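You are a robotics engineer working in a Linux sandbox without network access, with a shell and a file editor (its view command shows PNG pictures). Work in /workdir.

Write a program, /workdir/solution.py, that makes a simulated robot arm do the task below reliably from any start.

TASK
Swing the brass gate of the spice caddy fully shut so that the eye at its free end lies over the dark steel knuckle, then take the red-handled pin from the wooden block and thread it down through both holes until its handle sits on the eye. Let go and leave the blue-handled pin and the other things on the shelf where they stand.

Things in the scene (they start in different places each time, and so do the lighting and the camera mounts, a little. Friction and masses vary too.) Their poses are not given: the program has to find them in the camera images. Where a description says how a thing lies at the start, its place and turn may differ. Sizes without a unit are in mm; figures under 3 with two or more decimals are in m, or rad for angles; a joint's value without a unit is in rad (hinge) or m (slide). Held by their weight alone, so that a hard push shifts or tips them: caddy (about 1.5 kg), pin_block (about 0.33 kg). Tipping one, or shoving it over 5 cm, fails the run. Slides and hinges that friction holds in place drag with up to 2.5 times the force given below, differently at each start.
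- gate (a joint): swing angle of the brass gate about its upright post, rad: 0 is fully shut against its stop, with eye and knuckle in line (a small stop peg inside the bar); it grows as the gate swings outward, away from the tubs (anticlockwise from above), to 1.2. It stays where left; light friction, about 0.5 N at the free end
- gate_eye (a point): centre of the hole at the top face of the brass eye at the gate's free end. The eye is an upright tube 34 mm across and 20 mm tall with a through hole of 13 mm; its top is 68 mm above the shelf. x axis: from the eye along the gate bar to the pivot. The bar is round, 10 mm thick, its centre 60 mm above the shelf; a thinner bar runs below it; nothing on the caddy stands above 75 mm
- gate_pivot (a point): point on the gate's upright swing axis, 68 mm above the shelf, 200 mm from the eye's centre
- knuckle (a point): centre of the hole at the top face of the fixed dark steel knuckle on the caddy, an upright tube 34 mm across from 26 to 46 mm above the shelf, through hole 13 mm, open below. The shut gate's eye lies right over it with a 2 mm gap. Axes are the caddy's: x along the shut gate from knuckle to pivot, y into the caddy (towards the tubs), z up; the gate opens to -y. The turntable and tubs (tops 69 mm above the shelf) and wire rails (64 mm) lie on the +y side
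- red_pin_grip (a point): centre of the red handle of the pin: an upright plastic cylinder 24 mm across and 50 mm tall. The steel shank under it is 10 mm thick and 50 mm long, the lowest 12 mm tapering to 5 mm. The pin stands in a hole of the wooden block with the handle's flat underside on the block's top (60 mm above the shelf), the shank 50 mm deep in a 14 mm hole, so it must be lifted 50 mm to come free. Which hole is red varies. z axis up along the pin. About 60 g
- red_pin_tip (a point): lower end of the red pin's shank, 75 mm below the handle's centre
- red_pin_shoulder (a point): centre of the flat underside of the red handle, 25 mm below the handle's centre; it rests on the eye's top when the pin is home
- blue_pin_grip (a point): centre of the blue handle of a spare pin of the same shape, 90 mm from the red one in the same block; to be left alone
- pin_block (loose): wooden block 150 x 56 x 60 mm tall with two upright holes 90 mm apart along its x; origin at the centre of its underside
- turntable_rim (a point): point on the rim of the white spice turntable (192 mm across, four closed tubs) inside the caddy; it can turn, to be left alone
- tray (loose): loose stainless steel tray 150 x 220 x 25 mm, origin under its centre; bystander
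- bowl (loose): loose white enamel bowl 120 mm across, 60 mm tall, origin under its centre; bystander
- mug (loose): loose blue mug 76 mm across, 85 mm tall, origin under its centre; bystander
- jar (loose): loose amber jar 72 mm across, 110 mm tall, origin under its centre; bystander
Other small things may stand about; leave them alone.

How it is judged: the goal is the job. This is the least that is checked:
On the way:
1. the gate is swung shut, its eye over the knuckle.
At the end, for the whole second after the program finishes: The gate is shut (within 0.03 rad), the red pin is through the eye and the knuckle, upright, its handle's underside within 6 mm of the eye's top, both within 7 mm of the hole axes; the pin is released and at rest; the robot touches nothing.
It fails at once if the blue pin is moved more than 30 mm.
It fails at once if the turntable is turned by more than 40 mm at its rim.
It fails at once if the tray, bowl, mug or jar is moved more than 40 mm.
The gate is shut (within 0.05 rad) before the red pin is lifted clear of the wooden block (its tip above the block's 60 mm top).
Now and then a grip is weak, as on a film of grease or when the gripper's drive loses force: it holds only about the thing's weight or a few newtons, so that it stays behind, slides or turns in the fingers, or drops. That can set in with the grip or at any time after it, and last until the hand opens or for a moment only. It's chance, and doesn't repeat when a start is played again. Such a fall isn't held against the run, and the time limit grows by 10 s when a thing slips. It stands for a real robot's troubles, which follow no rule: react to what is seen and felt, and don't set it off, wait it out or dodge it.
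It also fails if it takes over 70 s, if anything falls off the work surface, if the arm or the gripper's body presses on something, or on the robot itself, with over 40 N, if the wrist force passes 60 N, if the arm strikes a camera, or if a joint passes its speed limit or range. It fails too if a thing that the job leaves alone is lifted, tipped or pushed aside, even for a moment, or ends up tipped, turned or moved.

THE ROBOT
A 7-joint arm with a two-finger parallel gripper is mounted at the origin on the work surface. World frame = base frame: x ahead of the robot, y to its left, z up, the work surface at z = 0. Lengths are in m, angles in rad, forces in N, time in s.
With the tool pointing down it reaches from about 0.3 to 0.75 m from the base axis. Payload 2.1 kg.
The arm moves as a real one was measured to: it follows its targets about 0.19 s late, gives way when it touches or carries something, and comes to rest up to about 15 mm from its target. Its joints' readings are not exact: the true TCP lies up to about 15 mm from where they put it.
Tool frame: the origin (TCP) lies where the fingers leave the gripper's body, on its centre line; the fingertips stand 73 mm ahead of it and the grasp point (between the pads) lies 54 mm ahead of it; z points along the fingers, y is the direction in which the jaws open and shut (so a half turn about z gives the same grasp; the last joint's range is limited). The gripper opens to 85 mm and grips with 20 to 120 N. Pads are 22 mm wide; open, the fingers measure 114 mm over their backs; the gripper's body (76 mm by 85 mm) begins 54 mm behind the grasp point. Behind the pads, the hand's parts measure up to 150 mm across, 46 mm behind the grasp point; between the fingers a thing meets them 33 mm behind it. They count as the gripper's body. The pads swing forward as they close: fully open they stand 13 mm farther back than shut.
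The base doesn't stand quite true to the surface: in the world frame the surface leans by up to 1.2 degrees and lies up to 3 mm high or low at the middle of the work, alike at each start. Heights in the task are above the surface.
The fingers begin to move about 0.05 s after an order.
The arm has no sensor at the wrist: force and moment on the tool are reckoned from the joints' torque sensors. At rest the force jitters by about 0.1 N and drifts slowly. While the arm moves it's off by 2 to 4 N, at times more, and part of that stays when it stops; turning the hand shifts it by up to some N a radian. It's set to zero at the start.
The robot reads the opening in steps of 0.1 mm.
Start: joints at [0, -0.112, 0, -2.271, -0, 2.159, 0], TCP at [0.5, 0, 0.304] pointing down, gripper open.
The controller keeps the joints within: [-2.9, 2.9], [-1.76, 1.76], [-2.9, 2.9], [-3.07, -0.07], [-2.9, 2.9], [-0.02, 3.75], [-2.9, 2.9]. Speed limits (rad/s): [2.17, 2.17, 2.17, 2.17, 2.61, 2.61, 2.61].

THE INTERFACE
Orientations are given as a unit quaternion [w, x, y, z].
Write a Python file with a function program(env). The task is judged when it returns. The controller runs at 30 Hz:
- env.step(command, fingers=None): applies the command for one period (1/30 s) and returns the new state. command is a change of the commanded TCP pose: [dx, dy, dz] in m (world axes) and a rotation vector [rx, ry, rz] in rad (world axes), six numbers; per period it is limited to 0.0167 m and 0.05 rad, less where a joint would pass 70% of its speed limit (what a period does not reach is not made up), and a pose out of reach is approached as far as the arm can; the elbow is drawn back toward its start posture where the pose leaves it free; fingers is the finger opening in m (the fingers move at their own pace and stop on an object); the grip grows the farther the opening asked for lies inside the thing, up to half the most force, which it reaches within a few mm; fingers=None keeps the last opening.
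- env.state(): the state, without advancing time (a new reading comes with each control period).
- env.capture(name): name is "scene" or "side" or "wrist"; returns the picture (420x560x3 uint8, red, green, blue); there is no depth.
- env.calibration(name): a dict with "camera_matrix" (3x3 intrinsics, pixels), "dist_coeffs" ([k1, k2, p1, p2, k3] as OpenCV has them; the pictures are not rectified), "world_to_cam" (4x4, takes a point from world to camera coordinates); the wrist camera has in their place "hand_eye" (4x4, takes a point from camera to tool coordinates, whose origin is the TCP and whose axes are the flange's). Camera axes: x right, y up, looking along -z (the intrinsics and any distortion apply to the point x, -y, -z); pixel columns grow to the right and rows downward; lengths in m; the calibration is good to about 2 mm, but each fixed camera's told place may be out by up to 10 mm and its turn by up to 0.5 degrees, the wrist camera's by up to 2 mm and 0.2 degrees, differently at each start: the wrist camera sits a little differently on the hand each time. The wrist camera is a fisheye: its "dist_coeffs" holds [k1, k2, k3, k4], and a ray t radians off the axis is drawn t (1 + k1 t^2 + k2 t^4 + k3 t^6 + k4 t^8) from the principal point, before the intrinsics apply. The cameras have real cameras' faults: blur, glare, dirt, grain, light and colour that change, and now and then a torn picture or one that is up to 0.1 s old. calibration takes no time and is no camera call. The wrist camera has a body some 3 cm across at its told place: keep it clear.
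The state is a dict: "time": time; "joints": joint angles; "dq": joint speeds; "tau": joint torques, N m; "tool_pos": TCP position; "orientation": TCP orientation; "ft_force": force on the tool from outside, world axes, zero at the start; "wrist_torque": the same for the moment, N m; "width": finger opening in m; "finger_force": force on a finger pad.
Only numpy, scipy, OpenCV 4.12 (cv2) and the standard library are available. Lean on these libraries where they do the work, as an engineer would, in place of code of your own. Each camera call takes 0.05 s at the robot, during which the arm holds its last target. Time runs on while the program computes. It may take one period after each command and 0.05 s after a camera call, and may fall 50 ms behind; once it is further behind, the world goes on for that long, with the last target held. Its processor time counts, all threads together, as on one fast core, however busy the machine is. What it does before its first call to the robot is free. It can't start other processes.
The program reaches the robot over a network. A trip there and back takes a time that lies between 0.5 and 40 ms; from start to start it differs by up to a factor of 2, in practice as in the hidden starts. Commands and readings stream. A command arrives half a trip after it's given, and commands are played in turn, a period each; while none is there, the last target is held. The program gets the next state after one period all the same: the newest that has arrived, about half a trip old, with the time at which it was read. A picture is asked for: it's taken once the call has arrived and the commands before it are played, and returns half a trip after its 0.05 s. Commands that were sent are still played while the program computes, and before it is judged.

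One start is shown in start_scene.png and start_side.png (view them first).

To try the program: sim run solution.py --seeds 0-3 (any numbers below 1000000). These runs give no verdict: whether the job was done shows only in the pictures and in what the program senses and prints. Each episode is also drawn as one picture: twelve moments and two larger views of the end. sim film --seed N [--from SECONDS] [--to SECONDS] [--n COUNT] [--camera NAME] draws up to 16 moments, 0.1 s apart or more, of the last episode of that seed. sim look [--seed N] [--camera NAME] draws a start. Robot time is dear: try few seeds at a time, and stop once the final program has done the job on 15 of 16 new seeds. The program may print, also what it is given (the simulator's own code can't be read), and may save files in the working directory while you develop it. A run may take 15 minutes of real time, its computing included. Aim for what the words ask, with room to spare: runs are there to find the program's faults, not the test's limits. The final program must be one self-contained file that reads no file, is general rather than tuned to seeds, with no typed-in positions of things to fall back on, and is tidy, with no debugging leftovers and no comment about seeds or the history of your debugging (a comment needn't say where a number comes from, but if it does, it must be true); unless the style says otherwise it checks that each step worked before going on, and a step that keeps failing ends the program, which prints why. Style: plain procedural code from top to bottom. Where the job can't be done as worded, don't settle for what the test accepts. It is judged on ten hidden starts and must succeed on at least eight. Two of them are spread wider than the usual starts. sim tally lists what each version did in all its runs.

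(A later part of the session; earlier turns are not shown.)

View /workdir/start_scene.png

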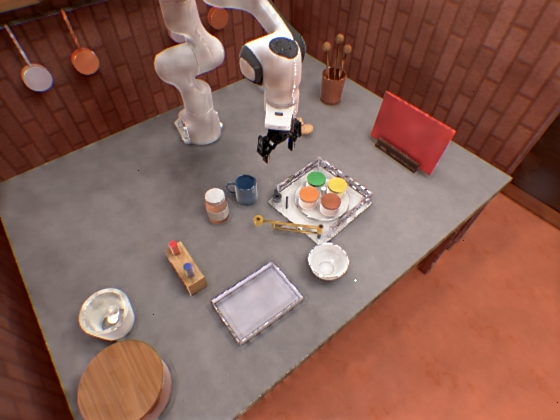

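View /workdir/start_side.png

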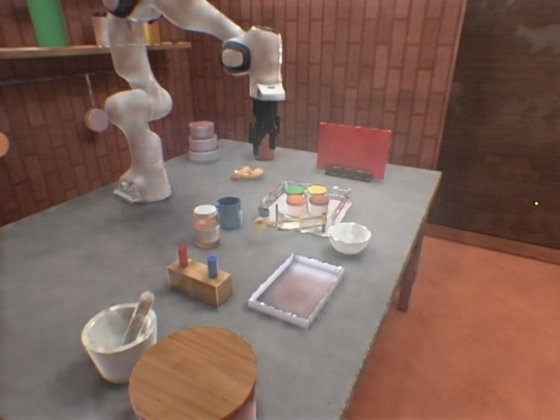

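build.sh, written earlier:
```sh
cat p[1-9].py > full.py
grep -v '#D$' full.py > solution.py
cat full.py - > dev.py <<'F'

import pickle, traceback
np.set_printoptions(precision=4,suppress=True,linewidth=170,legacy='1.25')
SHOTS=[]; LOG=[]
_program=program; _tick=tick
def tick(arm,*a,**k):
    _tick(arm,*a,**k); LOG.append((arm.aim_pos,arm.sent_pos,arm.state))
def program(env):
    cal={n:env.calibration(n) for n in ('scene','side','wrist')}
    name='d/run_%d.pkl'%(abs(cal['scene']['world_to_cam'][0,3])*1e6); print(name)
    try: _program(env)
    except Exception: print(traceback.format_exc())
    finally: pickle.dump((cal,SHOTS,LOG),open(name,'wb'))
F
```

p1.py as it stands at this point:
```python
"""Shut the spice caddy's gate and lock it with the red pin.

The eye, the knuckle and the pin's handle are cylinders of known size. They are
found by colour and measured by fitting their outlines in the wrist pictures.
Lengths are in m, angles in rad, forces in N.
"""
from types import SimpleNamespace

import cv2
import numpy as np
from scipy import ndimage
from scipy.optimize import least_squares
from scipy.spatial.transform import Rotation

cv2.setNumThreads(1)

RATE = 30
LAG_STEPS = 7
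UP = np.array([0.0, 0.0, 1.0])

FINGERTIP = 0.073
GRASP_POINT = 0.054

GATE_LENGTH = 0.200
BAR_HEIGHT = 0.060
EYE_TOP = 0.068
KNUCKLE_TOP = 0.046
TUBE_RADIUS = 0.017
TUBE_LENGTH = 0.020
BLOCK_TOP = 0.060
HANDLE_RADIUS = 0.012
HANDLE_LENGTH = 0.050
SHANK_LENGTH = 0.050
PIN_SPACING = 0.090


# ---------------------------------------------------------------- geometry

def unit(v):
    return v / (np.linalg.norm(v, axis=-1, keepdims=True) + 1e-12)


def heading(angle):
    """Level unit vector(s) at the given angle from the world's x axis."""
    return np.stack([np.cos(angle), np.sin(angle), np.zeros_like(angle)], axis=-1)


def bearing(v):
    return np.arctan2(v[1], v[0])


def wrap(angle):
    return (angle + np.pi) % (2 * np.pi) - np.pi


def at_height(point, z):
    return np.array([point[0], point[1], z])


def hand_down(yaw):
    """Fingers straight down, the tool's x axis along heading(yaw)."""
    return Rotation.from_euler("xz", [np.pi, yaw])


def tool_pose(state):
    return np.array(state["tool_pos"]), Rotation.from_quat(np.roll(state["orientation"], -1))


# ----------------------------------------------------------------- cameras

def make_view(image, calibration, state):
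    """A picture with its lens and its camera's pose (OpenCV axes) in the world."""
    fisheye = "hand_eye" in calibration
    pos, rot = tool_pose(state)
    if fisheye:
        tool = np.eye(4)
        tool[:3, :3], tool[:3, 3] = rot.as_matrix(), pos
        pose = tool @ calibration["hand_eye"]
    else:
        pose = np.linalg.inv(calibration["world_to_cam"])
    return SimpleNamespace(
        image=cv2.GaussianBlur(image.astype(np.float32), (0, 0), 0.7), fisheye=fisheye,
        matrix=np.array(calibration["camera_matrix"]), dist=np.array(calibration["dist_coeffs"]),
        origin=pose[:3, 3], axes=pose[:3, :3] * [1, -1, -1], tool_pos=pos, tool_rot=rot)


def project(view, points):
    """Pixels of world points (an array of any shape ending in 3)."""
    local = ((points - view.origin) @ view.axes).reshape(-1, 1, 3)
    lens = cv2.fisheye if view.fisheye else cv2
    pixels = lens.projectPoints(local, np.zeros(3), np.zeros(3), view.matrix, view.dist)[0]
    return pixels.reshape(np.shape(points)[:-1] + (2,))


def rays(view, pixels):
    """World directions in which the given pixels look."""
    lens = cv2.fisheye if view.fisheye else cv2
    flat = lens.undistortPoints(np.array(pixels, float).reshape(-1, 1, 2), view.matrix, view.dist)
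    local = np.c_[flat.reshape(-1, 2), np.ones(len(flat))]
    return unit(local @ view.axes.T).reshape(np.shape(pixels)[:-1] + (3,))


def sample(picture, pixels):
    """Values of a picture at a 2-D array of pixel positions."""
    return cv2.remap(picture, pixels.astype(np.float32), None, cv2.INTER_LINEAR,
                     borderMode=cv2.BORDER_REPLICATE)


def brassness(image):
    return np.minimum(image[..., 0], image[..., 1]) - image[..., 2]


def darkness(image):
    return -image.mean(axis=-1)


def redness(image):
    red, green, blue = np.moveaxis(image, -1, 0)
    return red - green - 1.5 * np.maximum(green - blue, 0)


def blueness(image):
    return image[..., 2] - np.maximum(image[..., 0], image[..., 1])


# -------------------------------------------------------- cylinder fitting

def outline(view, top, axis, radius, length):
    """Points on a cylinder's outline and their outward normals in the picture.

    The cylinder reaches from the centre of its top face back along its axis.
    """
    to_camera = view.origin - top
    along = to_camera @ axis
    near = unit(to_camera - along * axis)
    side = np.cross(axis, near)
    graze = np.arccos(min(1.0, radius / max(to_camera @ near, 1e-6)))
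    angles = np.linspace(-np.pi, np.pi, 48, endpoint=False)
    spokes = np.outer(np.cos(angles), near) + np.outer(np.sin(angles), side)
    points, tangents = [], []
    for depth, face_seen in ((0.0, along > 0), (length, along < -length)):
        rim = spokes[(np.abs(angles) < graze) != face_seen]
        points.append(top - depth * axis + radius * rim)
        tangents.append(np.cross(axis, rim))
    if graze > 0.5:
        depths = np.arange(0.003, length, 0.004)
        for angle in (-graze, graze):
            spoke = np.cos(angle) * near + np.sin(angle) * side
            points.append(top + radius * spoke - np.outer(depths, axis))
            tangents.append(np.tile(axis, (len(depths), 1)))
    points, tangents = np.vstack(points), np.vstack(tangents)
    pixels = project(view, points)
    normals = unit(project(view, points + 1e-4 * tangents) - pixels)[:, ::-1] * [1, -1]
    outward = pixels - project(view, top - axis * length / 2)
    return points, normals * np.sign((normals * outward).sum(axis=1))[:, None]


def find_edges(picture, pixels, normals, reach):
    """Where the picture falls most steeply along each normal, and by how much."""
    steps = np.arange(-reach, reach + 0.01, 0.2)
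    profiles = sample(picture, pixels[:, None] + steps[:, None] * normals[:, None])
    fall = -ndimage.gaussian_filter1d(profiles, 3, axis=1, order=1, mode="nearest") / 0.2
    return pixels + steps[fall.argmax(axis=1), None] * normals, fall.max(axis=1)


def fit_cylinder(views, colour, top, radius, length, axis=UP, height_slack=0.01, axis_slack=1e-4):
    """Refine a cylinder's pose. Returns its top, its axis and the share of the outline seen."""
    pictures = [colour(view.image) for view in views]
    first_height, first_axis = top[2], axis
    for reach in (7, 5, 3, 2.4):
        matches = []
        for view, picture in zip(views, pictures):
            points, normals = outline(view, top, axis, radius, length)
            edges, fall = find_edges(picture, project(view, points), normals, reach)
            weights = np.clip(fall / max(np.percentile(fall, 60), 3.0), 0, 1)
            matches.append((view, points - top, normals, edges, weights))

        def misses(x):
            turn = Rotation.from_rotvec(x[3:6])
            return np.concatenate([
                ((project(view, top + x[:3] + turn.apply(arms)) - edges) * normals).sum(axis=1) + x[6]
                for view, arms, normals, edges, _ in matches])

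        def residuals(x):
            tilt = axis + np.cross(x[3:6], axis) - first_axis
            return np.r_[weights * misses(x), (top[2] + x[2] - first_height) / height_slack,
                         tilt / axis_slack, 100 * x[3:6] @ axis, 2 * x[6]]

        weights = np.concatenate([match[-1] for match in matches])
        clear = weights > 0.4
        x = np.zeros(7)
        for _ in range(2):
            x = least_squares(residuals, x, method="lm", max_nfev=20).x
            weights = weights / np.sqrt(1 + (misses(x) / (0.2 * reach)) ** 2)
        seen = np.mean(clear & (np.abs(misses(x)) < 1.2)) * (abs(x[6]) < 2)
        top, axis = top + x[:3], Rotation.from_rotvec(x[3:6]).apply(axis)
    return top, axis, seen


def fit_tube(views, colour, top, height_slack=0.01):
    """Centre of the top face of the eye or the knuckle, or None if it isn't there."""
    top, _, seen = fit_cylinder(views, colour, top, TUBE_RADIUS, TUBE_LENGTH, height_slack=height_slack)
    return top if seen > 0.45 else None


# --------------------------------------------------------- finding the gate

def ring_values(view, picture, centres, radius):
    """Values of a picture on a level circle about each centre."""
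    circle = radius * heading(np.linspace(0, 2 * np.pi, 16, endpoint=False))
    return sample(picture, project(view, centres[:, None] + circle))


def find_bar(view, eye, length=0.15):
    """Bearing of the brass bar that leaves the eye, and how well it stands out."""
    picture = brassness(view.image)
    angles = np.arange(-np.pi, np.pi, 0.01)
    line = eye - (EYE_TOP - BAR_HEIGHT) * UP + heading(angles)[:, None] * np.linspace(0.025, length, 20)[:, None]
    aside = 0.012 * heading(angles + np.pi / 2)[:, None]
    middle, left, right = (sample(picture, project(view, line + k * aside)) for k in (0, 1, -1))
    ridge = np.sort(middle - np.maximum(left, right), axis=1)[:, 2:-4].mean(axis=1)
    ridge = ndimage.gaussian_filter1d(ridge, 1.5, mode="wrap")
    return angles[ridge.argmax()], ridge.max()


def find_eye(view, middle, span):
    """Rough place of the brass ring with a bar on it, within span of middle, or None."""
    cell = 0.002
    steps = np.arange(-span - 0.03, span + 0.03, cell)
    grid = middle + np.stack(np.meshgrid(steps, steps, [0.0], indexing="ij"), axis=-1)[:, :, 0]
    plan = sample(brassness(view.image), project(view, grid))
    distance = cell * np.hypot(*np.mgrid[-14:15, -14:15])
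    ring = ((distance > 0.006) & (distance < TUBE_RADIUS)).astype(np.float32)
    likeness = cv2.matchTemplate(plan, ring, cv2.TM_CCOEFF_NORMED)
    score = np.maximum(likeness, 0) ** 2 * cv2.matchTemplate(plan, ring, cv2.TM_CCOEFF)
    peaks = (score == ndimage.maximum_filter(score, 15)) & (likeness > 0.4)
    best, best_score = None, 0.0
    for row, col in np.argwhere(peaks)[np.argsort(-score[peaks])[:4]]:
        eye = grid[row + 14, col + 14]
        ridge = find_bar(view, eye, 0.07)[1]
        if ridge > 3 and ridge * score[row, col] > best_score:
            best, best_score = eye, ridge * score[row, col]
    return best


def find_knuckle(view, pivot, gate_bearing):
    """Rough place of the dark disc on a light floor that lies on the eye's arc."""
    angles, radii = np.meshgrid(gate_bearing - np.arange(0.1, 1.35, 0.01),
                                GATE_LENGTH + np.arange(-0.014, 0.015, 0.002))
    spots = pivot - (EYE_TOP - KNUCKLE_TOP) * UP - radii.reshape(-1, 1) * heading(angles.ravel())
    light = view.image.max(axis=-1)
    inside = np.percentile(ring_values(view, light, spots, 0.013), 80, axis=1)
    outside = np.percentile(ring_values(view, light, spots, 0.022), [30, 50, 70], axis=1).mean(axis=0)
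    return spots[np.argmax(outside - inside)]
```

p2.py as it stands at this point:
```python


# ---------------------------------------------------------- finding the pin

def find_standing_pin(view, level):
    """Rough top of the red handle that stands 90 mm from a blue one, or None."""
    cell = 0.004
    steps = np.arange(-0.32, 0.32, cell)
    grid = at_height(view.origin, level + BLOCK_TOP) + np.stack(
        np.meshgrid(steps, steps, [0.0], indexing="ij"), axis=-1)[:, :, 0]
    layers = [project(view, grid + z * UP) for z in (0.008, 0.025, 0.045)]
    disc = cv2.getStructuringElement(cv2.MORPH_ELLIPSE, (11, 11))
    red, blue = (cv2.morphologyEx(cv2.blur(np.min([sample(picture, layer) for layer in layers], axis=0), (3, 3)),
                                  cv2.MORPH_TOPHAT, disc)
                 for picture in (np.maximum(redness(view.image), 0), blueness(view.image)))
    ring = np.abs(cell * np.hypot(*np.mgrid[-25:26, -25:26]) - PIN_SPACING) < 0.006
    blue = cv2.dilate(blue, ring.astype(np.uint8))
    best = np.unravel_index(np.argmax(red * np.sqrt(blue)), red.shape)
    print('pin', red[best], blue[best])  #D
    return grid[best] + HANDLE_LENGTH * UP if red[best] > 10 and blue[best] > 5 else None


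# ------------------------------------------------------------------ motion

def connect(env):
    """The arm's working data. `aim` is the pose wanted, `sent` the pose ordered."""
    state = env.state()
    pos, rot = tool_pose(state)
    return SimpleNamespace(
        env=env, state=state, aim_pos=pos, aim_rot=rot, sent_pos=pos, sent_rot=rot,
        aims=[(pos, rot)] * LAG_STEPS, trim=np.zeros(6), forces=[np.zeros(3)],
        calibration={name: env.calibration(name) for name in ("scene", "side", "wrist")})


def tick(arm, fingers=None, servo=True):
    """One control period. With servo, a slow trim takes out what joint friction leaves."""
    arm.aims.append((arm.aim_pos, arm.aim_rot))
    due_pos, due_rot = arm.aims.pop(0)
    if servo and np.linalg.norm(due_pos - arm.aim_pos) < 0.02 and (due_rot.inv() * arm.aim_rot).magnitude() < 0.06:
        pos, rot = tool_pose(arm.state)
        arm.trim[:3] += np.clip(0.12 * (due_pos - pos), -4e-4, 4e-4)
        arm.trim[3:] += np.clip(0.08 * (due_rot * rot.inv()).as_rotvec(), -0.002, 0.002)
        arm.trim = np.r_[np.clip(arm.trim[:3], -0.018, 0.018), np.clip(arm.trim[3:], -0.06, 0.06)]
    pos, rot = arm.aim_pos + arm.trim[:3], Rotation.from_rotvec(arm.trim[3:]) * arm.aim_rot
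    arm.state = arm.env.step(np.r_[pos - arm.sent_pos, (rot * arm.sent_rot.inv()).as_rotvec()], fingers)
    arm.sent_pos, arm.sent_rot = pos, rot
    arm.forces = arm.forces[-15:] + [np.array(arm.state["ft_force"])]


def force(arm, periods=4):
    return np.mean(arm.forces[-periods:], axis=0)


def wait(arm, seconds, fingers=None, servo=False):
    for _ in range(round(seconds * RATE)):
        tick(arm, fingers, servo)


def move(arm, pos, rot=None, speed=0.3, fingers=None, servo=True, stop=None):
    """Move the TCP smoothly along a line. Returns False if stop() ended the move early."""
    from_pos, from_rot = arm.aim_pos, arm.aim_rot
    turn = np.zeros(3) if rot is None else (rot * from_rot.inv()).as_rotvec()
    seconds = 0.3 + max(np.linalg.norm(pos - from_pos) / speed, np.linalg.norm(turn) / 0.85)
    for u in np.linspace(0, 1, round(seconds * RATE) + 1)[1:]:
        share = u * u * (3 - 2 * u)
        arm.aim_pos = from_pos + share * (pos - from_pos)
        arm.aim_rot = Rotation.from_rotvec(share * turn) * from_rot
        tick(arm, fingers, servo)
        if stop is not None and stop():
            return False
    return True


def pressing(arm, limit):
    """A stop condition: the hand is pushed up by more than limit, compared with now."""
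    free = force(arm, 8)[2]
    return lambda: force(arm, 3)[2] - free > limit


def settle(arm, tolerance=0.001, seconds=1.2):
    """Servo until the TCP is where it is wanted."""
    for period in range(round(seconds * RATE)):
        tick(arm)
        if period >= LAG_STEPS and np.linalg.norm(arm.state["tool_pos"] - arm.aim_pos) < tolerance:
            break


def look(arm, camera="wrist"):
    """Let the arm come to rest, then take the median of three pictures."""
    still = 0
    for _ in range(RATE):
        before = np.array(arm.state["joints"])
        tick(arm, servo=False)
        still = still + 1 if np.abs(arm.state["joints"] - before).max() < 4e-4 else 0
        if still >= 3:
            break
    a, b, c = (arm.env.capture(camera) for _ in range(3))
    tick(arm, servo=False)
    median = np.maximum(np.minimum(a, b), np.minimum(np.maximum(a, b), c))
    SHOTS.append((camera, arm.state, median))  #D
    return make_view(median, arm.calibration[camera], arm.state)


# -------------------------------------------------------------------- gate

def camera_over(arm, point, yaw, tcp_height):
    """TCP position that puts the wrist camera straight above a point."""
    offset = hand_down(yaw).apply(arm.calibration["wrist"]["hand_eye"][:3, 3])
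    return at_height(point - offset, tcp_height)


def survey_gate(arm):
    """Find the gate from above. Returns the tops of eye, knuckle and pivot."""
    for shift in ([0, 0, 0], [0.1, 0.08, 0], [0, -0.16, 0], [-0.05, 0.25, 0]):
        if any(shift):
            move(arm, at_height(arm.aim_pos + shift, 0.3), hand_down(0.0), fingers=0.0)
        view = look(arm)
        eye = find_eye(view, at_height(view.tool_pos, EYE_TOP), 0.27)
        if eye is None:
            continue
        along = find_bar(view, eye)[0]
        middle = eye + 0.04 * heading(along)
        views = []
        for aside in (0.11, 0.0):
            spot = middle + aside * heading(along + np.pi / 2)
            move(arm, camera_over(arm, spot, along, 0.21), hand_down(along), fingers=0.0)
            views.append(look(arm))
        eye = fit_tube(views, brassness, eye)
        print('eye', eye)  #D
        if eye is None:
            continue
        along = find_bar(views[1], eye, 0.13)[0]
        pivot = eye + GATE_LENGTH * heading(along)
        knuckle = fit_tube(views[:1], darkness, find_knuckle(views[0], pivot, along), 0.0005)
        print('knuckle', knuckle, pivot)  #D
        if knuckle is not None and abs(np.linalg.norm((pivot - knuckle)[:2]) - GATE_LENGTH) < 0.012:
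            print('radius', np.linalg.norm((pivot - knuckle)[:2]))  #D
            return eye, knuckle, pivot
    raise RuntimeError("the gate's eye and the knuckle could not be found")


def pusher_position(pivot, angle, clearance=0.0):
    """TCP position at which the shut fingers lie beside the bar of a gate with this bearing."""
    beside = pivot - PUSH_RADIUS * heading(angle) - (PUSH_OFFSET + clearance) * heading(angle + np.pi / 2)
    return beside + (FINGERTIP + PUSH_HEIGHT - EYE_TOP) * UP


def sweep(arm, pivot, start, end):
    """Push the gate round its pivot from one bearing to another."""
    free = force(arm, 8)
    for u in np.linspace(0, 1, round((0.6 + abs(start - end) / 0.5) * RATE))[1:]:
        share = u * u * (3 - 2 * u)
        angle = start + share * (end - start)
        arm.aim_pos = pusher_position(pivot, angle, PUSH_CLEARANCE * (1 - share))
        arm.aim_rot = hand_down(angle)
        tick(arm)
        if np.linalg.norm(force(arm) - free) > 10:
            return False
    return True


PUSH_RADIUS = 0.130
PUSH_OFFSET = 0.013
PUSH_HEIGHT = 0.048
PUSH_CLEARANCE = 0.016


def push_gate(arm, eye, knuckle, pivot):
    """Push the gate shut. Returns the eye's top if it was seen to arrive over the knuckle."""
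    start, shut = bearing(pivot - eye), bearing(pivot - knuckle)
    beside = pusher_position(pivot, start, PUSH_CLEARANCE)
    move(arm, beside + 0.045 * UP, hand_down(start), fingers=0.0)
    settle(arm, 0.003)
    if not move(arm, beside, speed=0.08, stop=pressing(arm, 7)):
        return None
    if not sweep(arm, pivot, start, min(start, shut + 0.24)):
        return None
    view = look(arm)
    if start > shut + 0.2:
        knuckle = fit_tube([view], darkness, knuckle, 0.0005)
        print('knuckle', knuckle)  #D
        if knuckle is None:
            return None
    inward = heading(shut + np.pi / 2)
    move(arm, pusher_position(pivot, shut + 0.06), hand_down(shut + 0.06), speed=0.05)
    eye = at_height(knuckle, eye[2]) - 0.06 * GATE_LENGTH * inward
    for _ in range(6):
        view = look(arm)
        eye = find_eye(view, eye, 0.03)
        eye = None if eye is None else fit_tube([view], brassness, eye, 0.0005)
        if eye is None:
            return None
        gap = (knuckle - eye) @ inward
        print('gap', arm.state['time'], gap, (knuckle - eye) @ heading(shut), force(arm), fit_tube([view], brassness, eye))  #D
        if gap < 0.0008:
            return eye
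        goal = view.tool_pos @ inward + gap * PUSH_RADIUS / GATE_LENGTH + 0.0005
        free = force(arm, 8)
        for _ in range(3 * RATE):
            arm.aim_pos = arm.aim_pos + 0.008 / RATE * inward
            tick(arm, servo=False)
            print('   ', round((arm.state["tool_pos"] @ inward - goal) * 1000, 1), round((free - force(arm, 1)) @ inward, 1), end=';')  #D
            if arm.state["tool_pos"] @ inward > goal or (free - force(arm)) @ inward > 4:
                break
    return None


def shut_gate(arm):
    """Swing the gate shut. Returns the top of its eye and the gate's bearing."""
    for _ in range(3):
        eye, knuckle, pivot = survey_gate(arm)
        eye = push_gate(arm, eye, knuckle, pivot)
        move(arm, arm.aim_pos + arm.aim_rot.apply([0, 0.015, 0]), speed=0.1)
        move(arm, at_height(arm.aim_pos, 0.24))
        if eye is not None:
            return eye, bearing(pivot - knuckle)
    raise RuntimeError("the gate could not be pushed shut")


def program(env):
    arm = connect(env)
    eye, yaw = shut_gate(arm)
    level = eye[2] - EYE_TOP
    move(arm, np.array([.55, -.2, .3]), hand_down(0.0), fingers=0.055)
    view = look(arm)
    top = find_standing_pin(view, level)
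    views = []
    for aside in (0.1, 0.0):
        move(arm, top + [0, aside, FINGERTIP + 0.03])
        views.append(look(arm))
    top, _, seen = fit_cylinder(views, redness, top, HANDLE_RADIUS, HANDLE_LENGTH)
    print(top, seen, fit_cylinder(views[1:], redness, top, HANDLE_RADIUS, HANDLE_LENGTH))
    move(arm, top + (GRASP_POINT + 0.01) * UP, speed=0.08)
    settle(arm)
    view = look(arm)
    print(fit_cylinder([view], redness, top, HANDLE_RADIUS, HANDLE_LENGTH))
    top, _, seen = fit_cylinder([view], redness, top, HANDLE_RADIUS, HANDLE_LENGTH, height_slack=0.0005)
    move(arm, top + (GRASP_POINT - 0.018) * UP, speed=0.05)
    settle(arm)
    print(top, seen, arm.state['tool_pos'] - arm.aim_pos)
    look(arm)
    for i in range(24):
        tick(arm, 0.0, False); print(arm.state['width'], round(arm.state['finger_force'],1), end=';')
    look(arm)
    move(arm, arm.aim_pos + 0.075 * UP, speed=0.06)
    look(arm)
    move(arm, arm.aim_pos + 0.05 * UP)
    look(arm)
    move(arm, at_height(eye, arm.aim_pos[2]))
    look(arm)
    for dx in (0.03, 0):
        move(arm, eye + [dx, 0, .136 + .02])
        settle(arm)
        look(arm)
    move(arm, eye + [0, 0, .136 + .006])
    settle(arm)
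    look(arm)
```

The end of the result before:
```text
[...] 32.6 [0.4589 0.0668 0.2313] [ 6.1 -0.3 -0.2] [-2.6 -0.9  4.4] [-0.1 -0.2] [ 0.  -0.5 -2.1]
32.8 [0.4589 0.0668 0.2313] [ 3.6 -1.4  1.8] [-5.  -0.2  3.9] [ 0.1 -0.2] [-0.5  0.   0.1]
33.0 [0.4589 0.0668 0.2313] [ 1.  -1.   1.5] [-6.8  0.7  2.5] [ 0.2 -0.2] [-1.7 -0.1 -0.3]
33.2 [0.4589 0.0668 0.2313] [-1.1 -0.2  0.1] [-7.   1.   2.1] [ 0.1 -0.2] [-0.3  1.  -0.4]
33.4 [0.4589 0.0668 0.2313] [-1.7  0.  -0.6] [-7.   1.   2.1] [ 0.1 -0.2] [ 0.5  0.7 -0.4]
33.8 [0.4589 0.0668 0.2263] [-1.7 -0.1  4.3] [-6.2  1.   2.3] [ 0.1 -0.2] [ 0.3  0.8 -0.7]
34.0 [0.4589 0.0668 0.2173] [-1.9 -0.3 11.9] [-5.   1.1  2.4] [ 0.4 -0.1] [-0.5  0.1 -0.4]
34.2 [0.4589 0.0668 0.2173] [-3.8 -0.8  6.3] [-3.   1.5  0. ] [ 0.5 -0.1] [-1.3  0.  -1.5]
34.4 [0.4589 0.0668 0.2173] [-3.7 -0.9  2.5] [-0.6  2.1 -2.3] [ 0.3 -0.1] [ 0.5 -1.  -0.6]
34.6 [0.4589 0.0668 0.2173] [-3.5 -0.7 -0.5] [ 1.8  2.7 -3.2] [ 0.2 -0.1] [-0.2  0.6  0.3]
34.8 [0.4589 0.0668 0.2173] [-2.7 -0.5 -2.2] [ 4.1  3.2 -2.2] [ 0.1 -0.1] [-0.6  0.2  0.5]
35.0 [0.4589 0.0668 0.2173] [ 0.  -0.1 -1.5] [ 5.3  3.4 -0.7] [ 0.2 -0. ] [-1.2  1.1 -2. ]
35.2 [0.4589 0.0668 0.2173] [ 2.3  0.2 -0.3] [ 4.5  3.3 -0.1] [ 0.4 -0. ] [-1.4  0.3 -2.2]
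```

```bash
cd /workdir; python - <<'E'
s=open('p1.py').read()
s=s.replace("return red - green - 1.5 * np.maximum(green - blue, 0)","return np.maximum(red - green - np.maximum(green - blue, 0), 0)")
s=s.replace('''axis=UP, height_slack=0.01, axis_slack=1e-4):
    """Refine a cylinder's pose. Returns its top, its axis and the share of the outline seen."""''','''slack=0.01, along=UP, axis=UP, axis_slack=1e-4):
    """Refine a cylinder's pose. Returns its top, its axis and the share of the outline seen.

    slack says how far the guess is trusted in the direction `along`, axis_slack how far its axis is.
    """''')
s=s.replace("first_height, first_axis = top[2], axis","first_middle, first_axis = top - axis * length / 2, axis")
s=s.replace('''            tilt = axis + np.cross(x[3:6], axis) - first_axis
            return np.r_[weights * misses(x), (top[2] + x[2] - first_height) / height_slack,
                         tilt / axis_slack, 100 * x[3:6] @ axis, 2 * x[6]]''','''            new_axis = axis + np.cross(x[3:6], axis)
            drift = top + x[:3] - new_axis * length / 2 - first_middle
            return np.r_[weights * misses(x), drift @ along / slack, (new_axis - first_axis) / axis_slack,
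                         100 * x[3:6] @ axis, 2 * x[6]]''')
s=s.replace("height_slack=height_slack","slack").replace("height_slack","slack")
s=s.replace("LAG_STEPS = 7","LAG_STEPS = 9")
s=s.replace("PIN_SPACING = 0.090\n","""PIN_LENGTH = HANDLE_LENGTH + SHANK_LENGTH
PIN_SPACING = 0.090

PUSH_RADIUS = 0.130      # from the pivot to where the shut fingers push the bar
PUSH_OFFSET = 0.018      # from the hand's centre line to the bar's when they touch
PUSH_HEIGHT = 0.048      # of the fingertips above the shelf
PUSH_CLEARANCE = 0.013   # between fingers and bar on the way down
GRIP_DEPTH = 0.020       # from the handle's top to the grasp point
OPENING = 0.056
""")
open('p1.py','w').write(s)

s=open('p2.py').read()
s=s.replace("np.maximum(redness(view.image), 0)","redness(view.image)")
a=s.index("    if servo and np.linalg"); b=s.index("        arm.trim[3:] +=")
s=s[:a]+'''    travel = arm.aim_pos - due_pos
    if servo and np.linalg.norm(travel) < 0.03 and (due_rot.inv() * arm.aim_rot).magnitude() < 0.06:
        pos, rot = tool_pose(arm.state)
        error = due_pos - pos
        error -= travel * (error @ travel) / (travel @ travel + 1e-6)
        arm.trim[:3] += np.clip(0.1 * error, -4e-4, 4e-4)
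'''+s[b:]
s=s.replace('''        knuckle = fit_tube(views[:1], darkness, find_knuckle(views[0], pivot, along), 0.0005)''','''        knuckle = fit_tube(views, darkness, find_knuckle(views[0], pivot, along), 0.002)''')
s=s.replace("            return eye, knuckle, pivot","            return eye, knuckle, at_height(pivot, (eye[2] + knuckle[2] + EYE_TOP - KNUCKLE_TOP) / 2)")
s=s[:s.index("PUSH_RADIUS = ")]+'''def nudge(arm, direction, distance):
    """Creep in a direction until the hand has gone the distance or feels a firm stop."""
    goal = arm.state["tool_pos"] @ direction + distance
    free = force(arm, 8)
    for _ in range(3 * RATE):
        left = goal - arm.state["tool_pos"] @ direction
        if left < 0 or (free - force(arm)) @ direction > 4:
            break
        arm.aim_pos = arm.aim_pos + np.clip(1.5 * left, 0.004, 0.015) / RATE * direction
        tick(arm, servo=False)
    print('nudge', left, (free - force(arm)) @ direction)  #D


def sight_eye(view, guess):
    """Top of the eye in one close picture, at the height of the guess, or None."""
    eye = find_eye(view, guess, 0.04)
    return None if eye is None else fit_tube([view], brassness, eye, 0.0005)


def push_gate(arm, eye, knuckle, pivot):
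    """Push the gate shut. Returns the eye's top if it was seen to arrive over the knuckle."""
    start = bearing(pivot - eye)
    shut = start - wrap(start - bearing(pivot - knuckle))
    beside = pusher_position(pivot, start, PUSH_CLEARANCE)
    move(arm, beside + 0.045 * UP, hand_down(start), fingers=0.0)
    settle(arm, 0.003)
    if not move(arm, beside, speed=0.08, stop=pressing(arm, 7)):
        return None

    # Stop where the knuckle still shows beside the eye, and measure it from close by.
    ajar = min(start, shut + 0.25)
    if not sweep(arm, pivot, start, ajar):
        return None
    view = look(arm)
    closer = fit_tube([view], darkness, knuckle, 0.0005)
    if closer is not None:
        knuckle = closer
    height = knuckle[2] + EYE_TOP - KNUCKLE_TOP
    eye = sight_eye(view, at_height(pivot - GATE_LENGTH * heading(ajar), height))
    print('knuckle', closer, eye)  #D
    if eye is None:
        return None
    nearly = ajar - wrap(bearing(pivot - eye) - bearing(pivot - knuckle)) + 0.05
    print('nearly', nearly - shut)  #D
    move(arm, pusher_position(pivot, nearly), hand_down(nearly), speed=0.04, servo=False)

    # Creep the rest of the way. The gate is on its stop when it is in line, or next to it and moves no more.
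    inward = heading(shut + np.pi / 2)
    last_gap = np.inf
    for _ in range(5):
        eye = sight_eye(look(arm), at_height(knuckle, height))
        if eye is None:
            return None
        gap = (knuckle - eye) @ inward
        print('gap', arm.state['time'], round(gap * 1000, 1), round((knuckle - eye) @ heading(shut) * 1000, 1), force(arm))  #D
        if gap < 0.0005 or last_gap - 0.0005 < gap < 0.003:
            return eye
        last_gap = gap
        nudge(arm, inward, gap * PUSH_RADIUS / GATE_LENGTH)
    return None


def shut_gate(arm):
    """Swing the gate shut. Returns the top of its eye and the gate's bearing."""
    for _ in range(3):
        eye, knuckle, pivot = survey_gate(arm)
        eye = push_gate(arm, eye, knuckle, pivot)
        move(arm, arm.aim_pos + arm.aim_rot.apply([0, 0.018, 0]), speed=0.1)
        move(arm, at_height(arm.aim_pos, 0.22))
        if eye is not None:
            return eye, bearing(pivot - knuckle)
    raise RuntimeError("the gate could not be pushed shut")
'''
open('p2.py','w').write(s)
E
cat > p3.py <<'E'


# ---------------------------------------------------------- taking the pin

def fit_upright_handle(views, top, slack=0.01):
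    """Top of the upright red handle, or None if it isn't there."""
    top, _, seen = fit_cylinder(views, redness, top, HANDLE_RADIUS, HANDLE_LENGTH, slack)
    print('handle', top, seen)  #D
    return top if seen > 0.35 else None


def survey_pin(arm, level):
    """Rough top of the red pin where it stands in the block, or None."""
    for spot in ([0.58, -0.2, 0.32], [0.66, -0.05, 0.3], [0.45, -0.35, 0.32], [0.55, 0.25, 0.32]):
        move(arm, np.array(spot), hand_down(0.0), speed=0.35, fingers=OPENING)
        view = look(arm)
        top = find_standing_pin(view, level)
        if top is not None:
            top = fit_upright_handle([view], top, 0.0005)
        if top is not None:
            return top
    return None


def gripping(arm):
    return 0.017 < arm.state["width"] < 0.028


def sight_held_pin(view, hold):
    """The pin's top and axis in the tool frame, measured anew, or None if it isn't seen there."""
    back = view.tool_rot.inv()
    grip = hold.top - GRIP_DEPTH * hold.axis
    best, best_seen = None, 0.5
    for slide, turn in ((0, 0), (0.012, 0), (-0.01, 0), (0.024, 0), (0.005, 0.4), (0.005, -0.4)):
        axis = Rotation.from_euler("y", turn).apply(hold.axis)
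        top = grip + (GRIP_DEPTH - slide) * axis
        top, axis, seen = fit_cylinder(
            [view], redness, view.tool_pos + view.tool_rot.apply(top), HANDLE_RADIUS, HANDLE_LENGTH,
            0.0007, view.tool_rot.apply(np.cross([0, 1, 0], hold.axis)), view.tool_rot.apply(axis), 0.1)
        if seen > best_seen:
            top, axis = back.apply(top - view.tool_pos), back.apply(axis)
            flat = unit(axis * [1, 0, 1])  # the pads keep the pin in their own plane
            best, best_seen = SimpleNamespace(top=top + (flat - axis) * HANDLE_LENGTH / 2, axis=flat), seen
        if best_seen > 0.7:
            break
    print('held', best, best_seen, slide, turn, best and best.top - PIN_LENGTH * best.axis)  #D
    return best


def close_on(arm, top, axis):
    """Shut the fingers on the handle. Returns its top and axis in the tool frame, or None."""
    wait(arm, 0.5, fingers=0.0)
    pos, rot = tool_pose(arm.state)
    print('grip', arm.state['time'], arm.state['width'], arm.state['finger_force'], rot.inv().apply(top - pos))  #D
    if not gripping(arm):
        return None
    return SimpleNamespace(top=rot.inv().apply(top - pos) * [1, 0, 1], axis=unit(rot.inv().apply(axis) * [1, 0, 1]))


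def take_standing_pin(arm, top):
    """Grip the upright pin from above and draw it out. Returns how it is held, or None."""
    yaw = 0.5 * bearing(top)
    views = []
    for ahead in (0.08, 0.005):
        move(arm, top + ahead * heading(yaw) + (FINGERTIP + 0.025) * UP, hand_down(yaw), fingers=OPENING)
        views.append(look(arm))
    top = fit_upright_handle(views, top)
    if top is None:
        return None
    move(arm, top + (GRASP_POINT + 0.012) * UP, speed=0.08, stop=pressing(arm, 8))
    settle(arm, 0.002, 0.7)
    top = fit_upright_handle([look(arm)], top, 0.0005)
    hold = None
    if top is not None and move(arm, top + (GRASP_POINT - GRIP_DEPTH) * UP, speed=0.06, stop=pressing(arm, 8)):
        settle(arm, 0.0015, 0.8)
        hold = close_on(arm, top, UP)
    if hold is None:
        wait(arm, 0.4, fingers=OPENING)
    move(arm, arm.aim_pos + (SHANK_LENGTH + 0.02) * UP, speed=0.06)
    move(arm, arm.aim_pos + HANDLE_LENGTH * UP, speed=0.12)
    return hold if gripping(arm) else None


# -------------------------------------------------------- threading the pin

def pose_for_tip(hold, tip, yaw):
    """TCP pose that holds the pin upright with its tip at the given point."""
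    lean = np.arctan2(hold.axis[0], -hold.axis[2])
    rot = hand_down(yaw) * Rotation.from_euler("y", lean if abs(lean) > 0.035 else 0.0)
    return tip - rot.apply(hold.top - PIN_LENGTH * hold.axis), rot


def tip_position(arm, hold):
    pos, rot = tool_pose(arm.state)
    return pos + rot.apply(hold.top - PIN_LENGTH * hold.axis)


def lower_pin(arm, hold, height):
    """Lower the pin until its tip is at the height or something stops it. Returns the tip's height."""
    blocked = pressing(arm, 5)
    for _ in range(5 * RATE):
        if blocked() or not gripping(arm) or tip_position(arm, hold)[2] < height:
            break
        arm.aim_pos = arm.aim_pos - 0.025 / RATE * UP
        tick(arm)
    print('lowered', arm.state['time'], force(arm, 2), arm.state['finger_force'])  #D
    reached = tip_position(arm, hold)[2]
    move(arm, at_height(arm.aim_pos, arm.state["tool_pos"][2]), servo=False)
    return reached


def thread_pin(arm, hold, shut_eye, gate_bearing, yaw):
    """Carry the pin to the eye and lower it through. True if it went all the way down."""
    def dropped():
        return not gripping(arm)

    eye = shut_eye
    inward = heading(gate_bearing + np.pi / 2)
    carry_height = max(tip_position(arm, hold)[2], eye[2] + 0.06)
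    if not move(arm, *pose_for_tip(hold, at_height(eye + 0.09 * heading(yaw), carry_height), yaw), stop=dropped):
        return False
    for miss in (0.0, 0.003, -0.003):
        views = []
        for ahead in (0.09, 0.015):
            if not move(arm, *pose_for_tip(hold, eye + ahead * heading(yaw) + 0.03 * UP, yaw), speed=0.15, stop=dropped):
                return False
            views.append(look(arm))
            hold = sight_held_pin(views[-1], hold) or hold
        eye = find_eye(views[0], eye, 0.04)
        eye = None if eye is None else fit_tube(views, brassness, eye, 0.003)
        print('eye', eye, shut_eye)  #D
        move(arm, *pose_for_tip(hold, eye + 0.012 * UP, yaw), speed=0.05)
        settle(arm)
        view = look(arm)
        hold = sight_held_pin(view, hold) or hold
        eye = fit_tube([view], brassness, eye, 0.0005)
        print('eye', eye, tip_position(arm, hold) - eye)  #D
        move(arm, *pose_for_tip(hold, eye + miss * heading(yaw) + 0.008 * UP, yaw), speed=0.05)
        settle(arm)
        print('off', tip_position(arm, hold) - eye)  #D
        depth = eye[2] - lower_pin(arm, hold, eye[2] - SHANK_LENGTH - 0.004)
        print('depth', depth, tip_position(arm, hold) - eye)  #D
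        look(arm)  #D
        if depth > SHANK_LENGTH - 0.01:
            return True
        move(arm, arm.aim_pos + (depth + 0.03) * UP, speed=0.06)
    return False


def program(env):
    arm = connect(env)
    eye, gate_bearing = shut_gate(arm)
    for _ in range(3):
        top = survey_pin(arm, eye[2] - EYE_TOP)
        hold = take_standing_pin(arm, top)
        if hold is not None:
            break
    print(thread_pin(arm, hold, eye, gate_bearing, 0.0))
    wait(arm, 0.5, fingers=OPENING)
    move(arm, arm.aim_pos + 0.07 * UP, speed=0.1)
    print(fit_upright_handle([look(arm)], eye + HANDLE_LENGTH * UP) - eye)
E
sh build.sh; sim run dev.py --seeds 0-3
```

```text
seed 0: ran (41.07 s, 0.05 s of it while the program computed)
  peaks (forces smoothed over 0.04 s; joint_speed as a share of its limit): {'wrist_N': 6.36, 'joint_speed': 0.55}
  printed:
    d/run_336440.pkl
    eye [ 0.4791 -0.0899  0.0755]
    knuckle [0.4609 0.0656 0.0506] [0.6538 0.0075 0.0755]
    radius 0.20147533697150688
    knuckle [0.4593 0.0664 0.0505] [0.4511 0.0102 0.0724]
    nearly 0.019221325549841406
    gap 9.8083 10.5 -0.3 [ 0.2003 -2.4139 -1.0757]
    nudge -0.00010065357273042475 0.4289564877547993
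    gap 11.6667 -1.1 0.3 [ 0.2505 -3.3234 -2.6998]
    pin 53.803432 100.51533
    handle [ 0.6669 -0.2049  0.1143] 0.5277777777777778
    handle [ 0.6593 -0.2028  0.1225] 0.7166666666666667
    handle [ 0.6599 -0.202   0.1224] 0.6388888888888888
    grip 22.7917 0.022686 58.85588228702545 [-0.0017 -0.0002  0.0332]
    held namespace(top=array([-0.0026, -0.0001,  0.0324]), axis=array([-0.0468,  0.    , -0.9989])) 0.9027777777777778 0 0 [ 0.0021 -0.0001  0.1323]
    held namespace(top=array([-0.003 , -0.0001,  0.0331]), axis=array([-0.0736, -0.    , -0.9973])) 0.9583333333333334 0 0 [ 0.0043 -0.0001  0.1329]
    eye [0.4619 0.0669 0.0729] [0.4593 0.0675 0.0723]
    held namespace(top=array([-0.0025,  0.0002,  0.0335]), axis=array([-0.0632, -0.    , -0.998 ])) 0.9861111111111112 0 0 [0.0038 0.0002 0.1333]
    eye [0.4615 0.0679 0.0729] [-0.001  -0.0013  0.0107]
    off [0.0009 0.0004 0.0068]
    lowered 36.8583 [-1.2734  0.6435  7.9372] 59.79676902294159
    depth 0.04895145244085246 [ 0.0008  0.0008 -0.0488]
    True
    handle [0.4636 0.069  0.1162] 0.5694444444444444
    [0.0044 0.0015 0.0439]
seed 1: ran (33.77 s, 0.05 s of it while the program computed)
  peaks (forces smoothed over 0.04 s; joint_speed as a share of its limit): {'wrist_N': 3.02, 'joint_speed': 0.4}
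  printed:
    d/run_366354.pkl
    eye [ 0.6036 -0.0372  0.077 ]
    knuckle [0.5472 0.055  0.0511] [0.7403 0.1088 0.077 ]
    radius 0.20049399615291508
    knuckle [0.5442 0.0549 0.0511] [ 0.5746 -0.007   0.0731]
    nearly -0.041870719435233295
    gap 10.6583 8.2 -0.3 [ 2.442  -1.5789 -0.836 ]
    nudge -0.00015449816773063785 0.5814080371227885
    gap 12.2667 -1.8 0.0 [ 1.9957 -2.6524 -1.6845]
    pin 24.088736 37.557434
    handle [ 0.5018 -0.4561  0.1149] 0.8055555555555556
    handle [ 0.4986 -0.4533  0.124 ] 0.16666666666666666
    pin 22.865982 42.372047
    handle [ 0.5012 -0.4576  0.1149] 0.7361111111111112
    handle [ 0.4985 -0.4575  0.106 ] 0.15833333333333333
    pin 24.31858 40.87548
    handle [ 0.501  -0.4574  0.1149] 0.8888888888888888
    handle [ 0.4967 -0.4572  0.1144] 0.19166666666666668
    Traceback (most recent call last):
      File "/workdir/dev.py", line 674, in program
        try: _program(env)
             ~~~~~~~~^^^^^
      File "/workdir/dev.py", line 660, in program
        print(thread_pin(arm, hold, eye, gate_bearing, 0.0))
              ~~~~~~~~~~^^^^^^^^^^^^^^^^^^^^^^^^^^^^^^^^^^^
      File "/workdir/dev.py", line 621, in thread_pin
        carry_height = max(tip_position(arm, hold)[2], eye[2] + 0.06)
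                           ~~~~~~~~~~~~^^^^^^^^^^^
      File "/workdir/dev.py", line 597, in tip_position
        return pos + rot.apply(hold.top - PIN_LENGTH * hold.axis)
                               ^^^^^^^^
    AttributeError: 'NoneType' object has no attribute 'top'
seed 2: ran (40.83 s)
  peaks (forces smoothed over 0.04 s; joint_speed as a share of its limit): {'wrist_N': 6.2, 'joint_speed': 0.34}
  printed:
    d/run_371990.pkl
    eye [ 0.4898 -0.1156  0.0741]
    knuckle [0.4754 0.0215 0.0493] [ 0.6682 -0.0253  0.0741]
    radius 0.19842913963812214
    knuckle [0.4745 0.0219 0.0492] [ 0.4681 -0.0335  0.0712]
    nearly 0.019987135480404816
    gap 9.4917 9.2 0.5 [ 0.6766 -3.5293 -0.731 ]
    nudge -5.284236607672188e-05 3.3428873918034063
    gap 12.0583 -1.2 0.8 [ 0.4456 -6.969  -1.3419]
    pin 33.54034 37.150387
    handle [ 0.5559 -0.2914  0.1131] 0.5416666666666666
    handle [ 0.5506 -0.2867  0.1217] 0.7083333333333334
    handle [ 0.5508 -0.2859  0.1216] 0.6527777777777778
    grip 22.8833 0.022686 58.786627650260925 [-0.0019 -0.0003  0.0329]
    held namespace(top=array([-0.0022, -0.0001,  0.0312]), axis=array([-0.0247, -0.    , -0.9997])) 0.8194444444444444 0 0 [ 0.0003 -0.0001  0.1311]
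    held namespace(top=array([-0.0025,  0.0001,  0.0317]), axis=array([-0.0499, -0.    , -0.9988])) 0.7638888888888888 0 0 [0.0025 0.0001 0.1316]
    eye [0.4764 0.0232 0.0721] [0.474  0.0233 0.0711]
    held namespace(top=array([-0.0022,  0.    ,  0.0323]), axis=array([-0.0465, -0.    , -0.9989])) 0.7777777777777778 0 0 [0.0025 0.     0.1322]
    eye [0.4763 0.024  0.072 ] [ 0.0037 -0.0003  0.0108]
    off [0.0004 0.0002 0.008 ]
    lowered 36.6417 [-2.3277 -2.1095  7.7714] 59.37281012535095
    depth 0.04793706764265389 [ 0.0005  0.0006 -0.048 ]
    True
    handle [0.4775 0.0241 0.1157] 0.5694444444444444
    [0.0035 0.0008 0.0446]
seed 3: ran (42.23 s, 0.07 s of it while the program computed)
  peaks (forces smoothed over 0.04 s; joint_speed as a share of its limit): {'wrist_N': 6.28, 'joint_speed': 0.5}
  printed:
    d/run_343074.pkl
    eye [0.4922 0.0274 0.0733]
    knuckle [0.4684 0.1125 0.0483] [0.6679 0.123  0.0733]
    radius 0.19979119289410843
    knuckle [0.4659 0.114  0.0482] [0.4782 0.0542 0.0701]
    nearly -0.003452684007032844
    gap 9.8167 6.9 -0.1 [-1.3954 -2.7269 -0.6249]
    nudge -0.00011589884953733254 0.26766786323721853
    gap 11.8083 -0.7 0.0 [-0.5157 -3.3644 -3.5873]
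    pin 21.340204 34.55307
    handle [ 0.6037 -0.3436  0.112 ] 0.5833333333333334
    handle [ 0.5954 -0.3349  0.1202] 0.575
    handle [ 0.5971 -0.3346  0.1201] 0.5
    grip 23.275 0.022686 58.78377556800842 [-0.0014 -0.0003  0.0328]
    held namespace(top=array([-0.0023,  0.0005,  0.0317]), axis=array([-0.0385, -0.    , -0.9993])) 0.9444444444444444 0 0 [0.0015 0.0005 0.1316]
    held namespace(top=array([-0.0022,  0.0007,  0.032 ]), axis=array([-0.0371, -0.    , -0.9993])) 0.8888888888888888 0 0 [0.0015 0.0007 0.1319]
    eye [0.468  0.1133 0.0712] [0.4658 0.1147 0.07  ]
    held namespace(top=array([-0.0024,  0.0008,  0.0323]), axis=array([-0.045,  0.   , -0.999])) 0.9027777777777778 0 0 [0.0021 0.0008 0.1322]
    eye [0.4682 0.1145 0.0712] [-0.0004 -0.0014  0.013 ]
    off [-0.0003  0.      0.0073]
    lowered 38.0917 [-1.9346 -0.8188  5.4858] 59.78955030441284
    depth 0.051406060175417725 [ 0.0007  0.0005 -0.0514]
    True
    handle [0.469  0.1152 0.1161] 0.4722222222222222
    [0.0032 0.0005 0.0461]
seed 0 drawn, picture: /workdir/pics/film_9_0.png
seed 1 drawn, picture: /workdir/pics/film_9_1.png
seed 2 drawn, picture: /workdir/pics/film_9_2.png
seed 3 drawn, picture: /workdir/pics/film_9_3.png
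4 run
```

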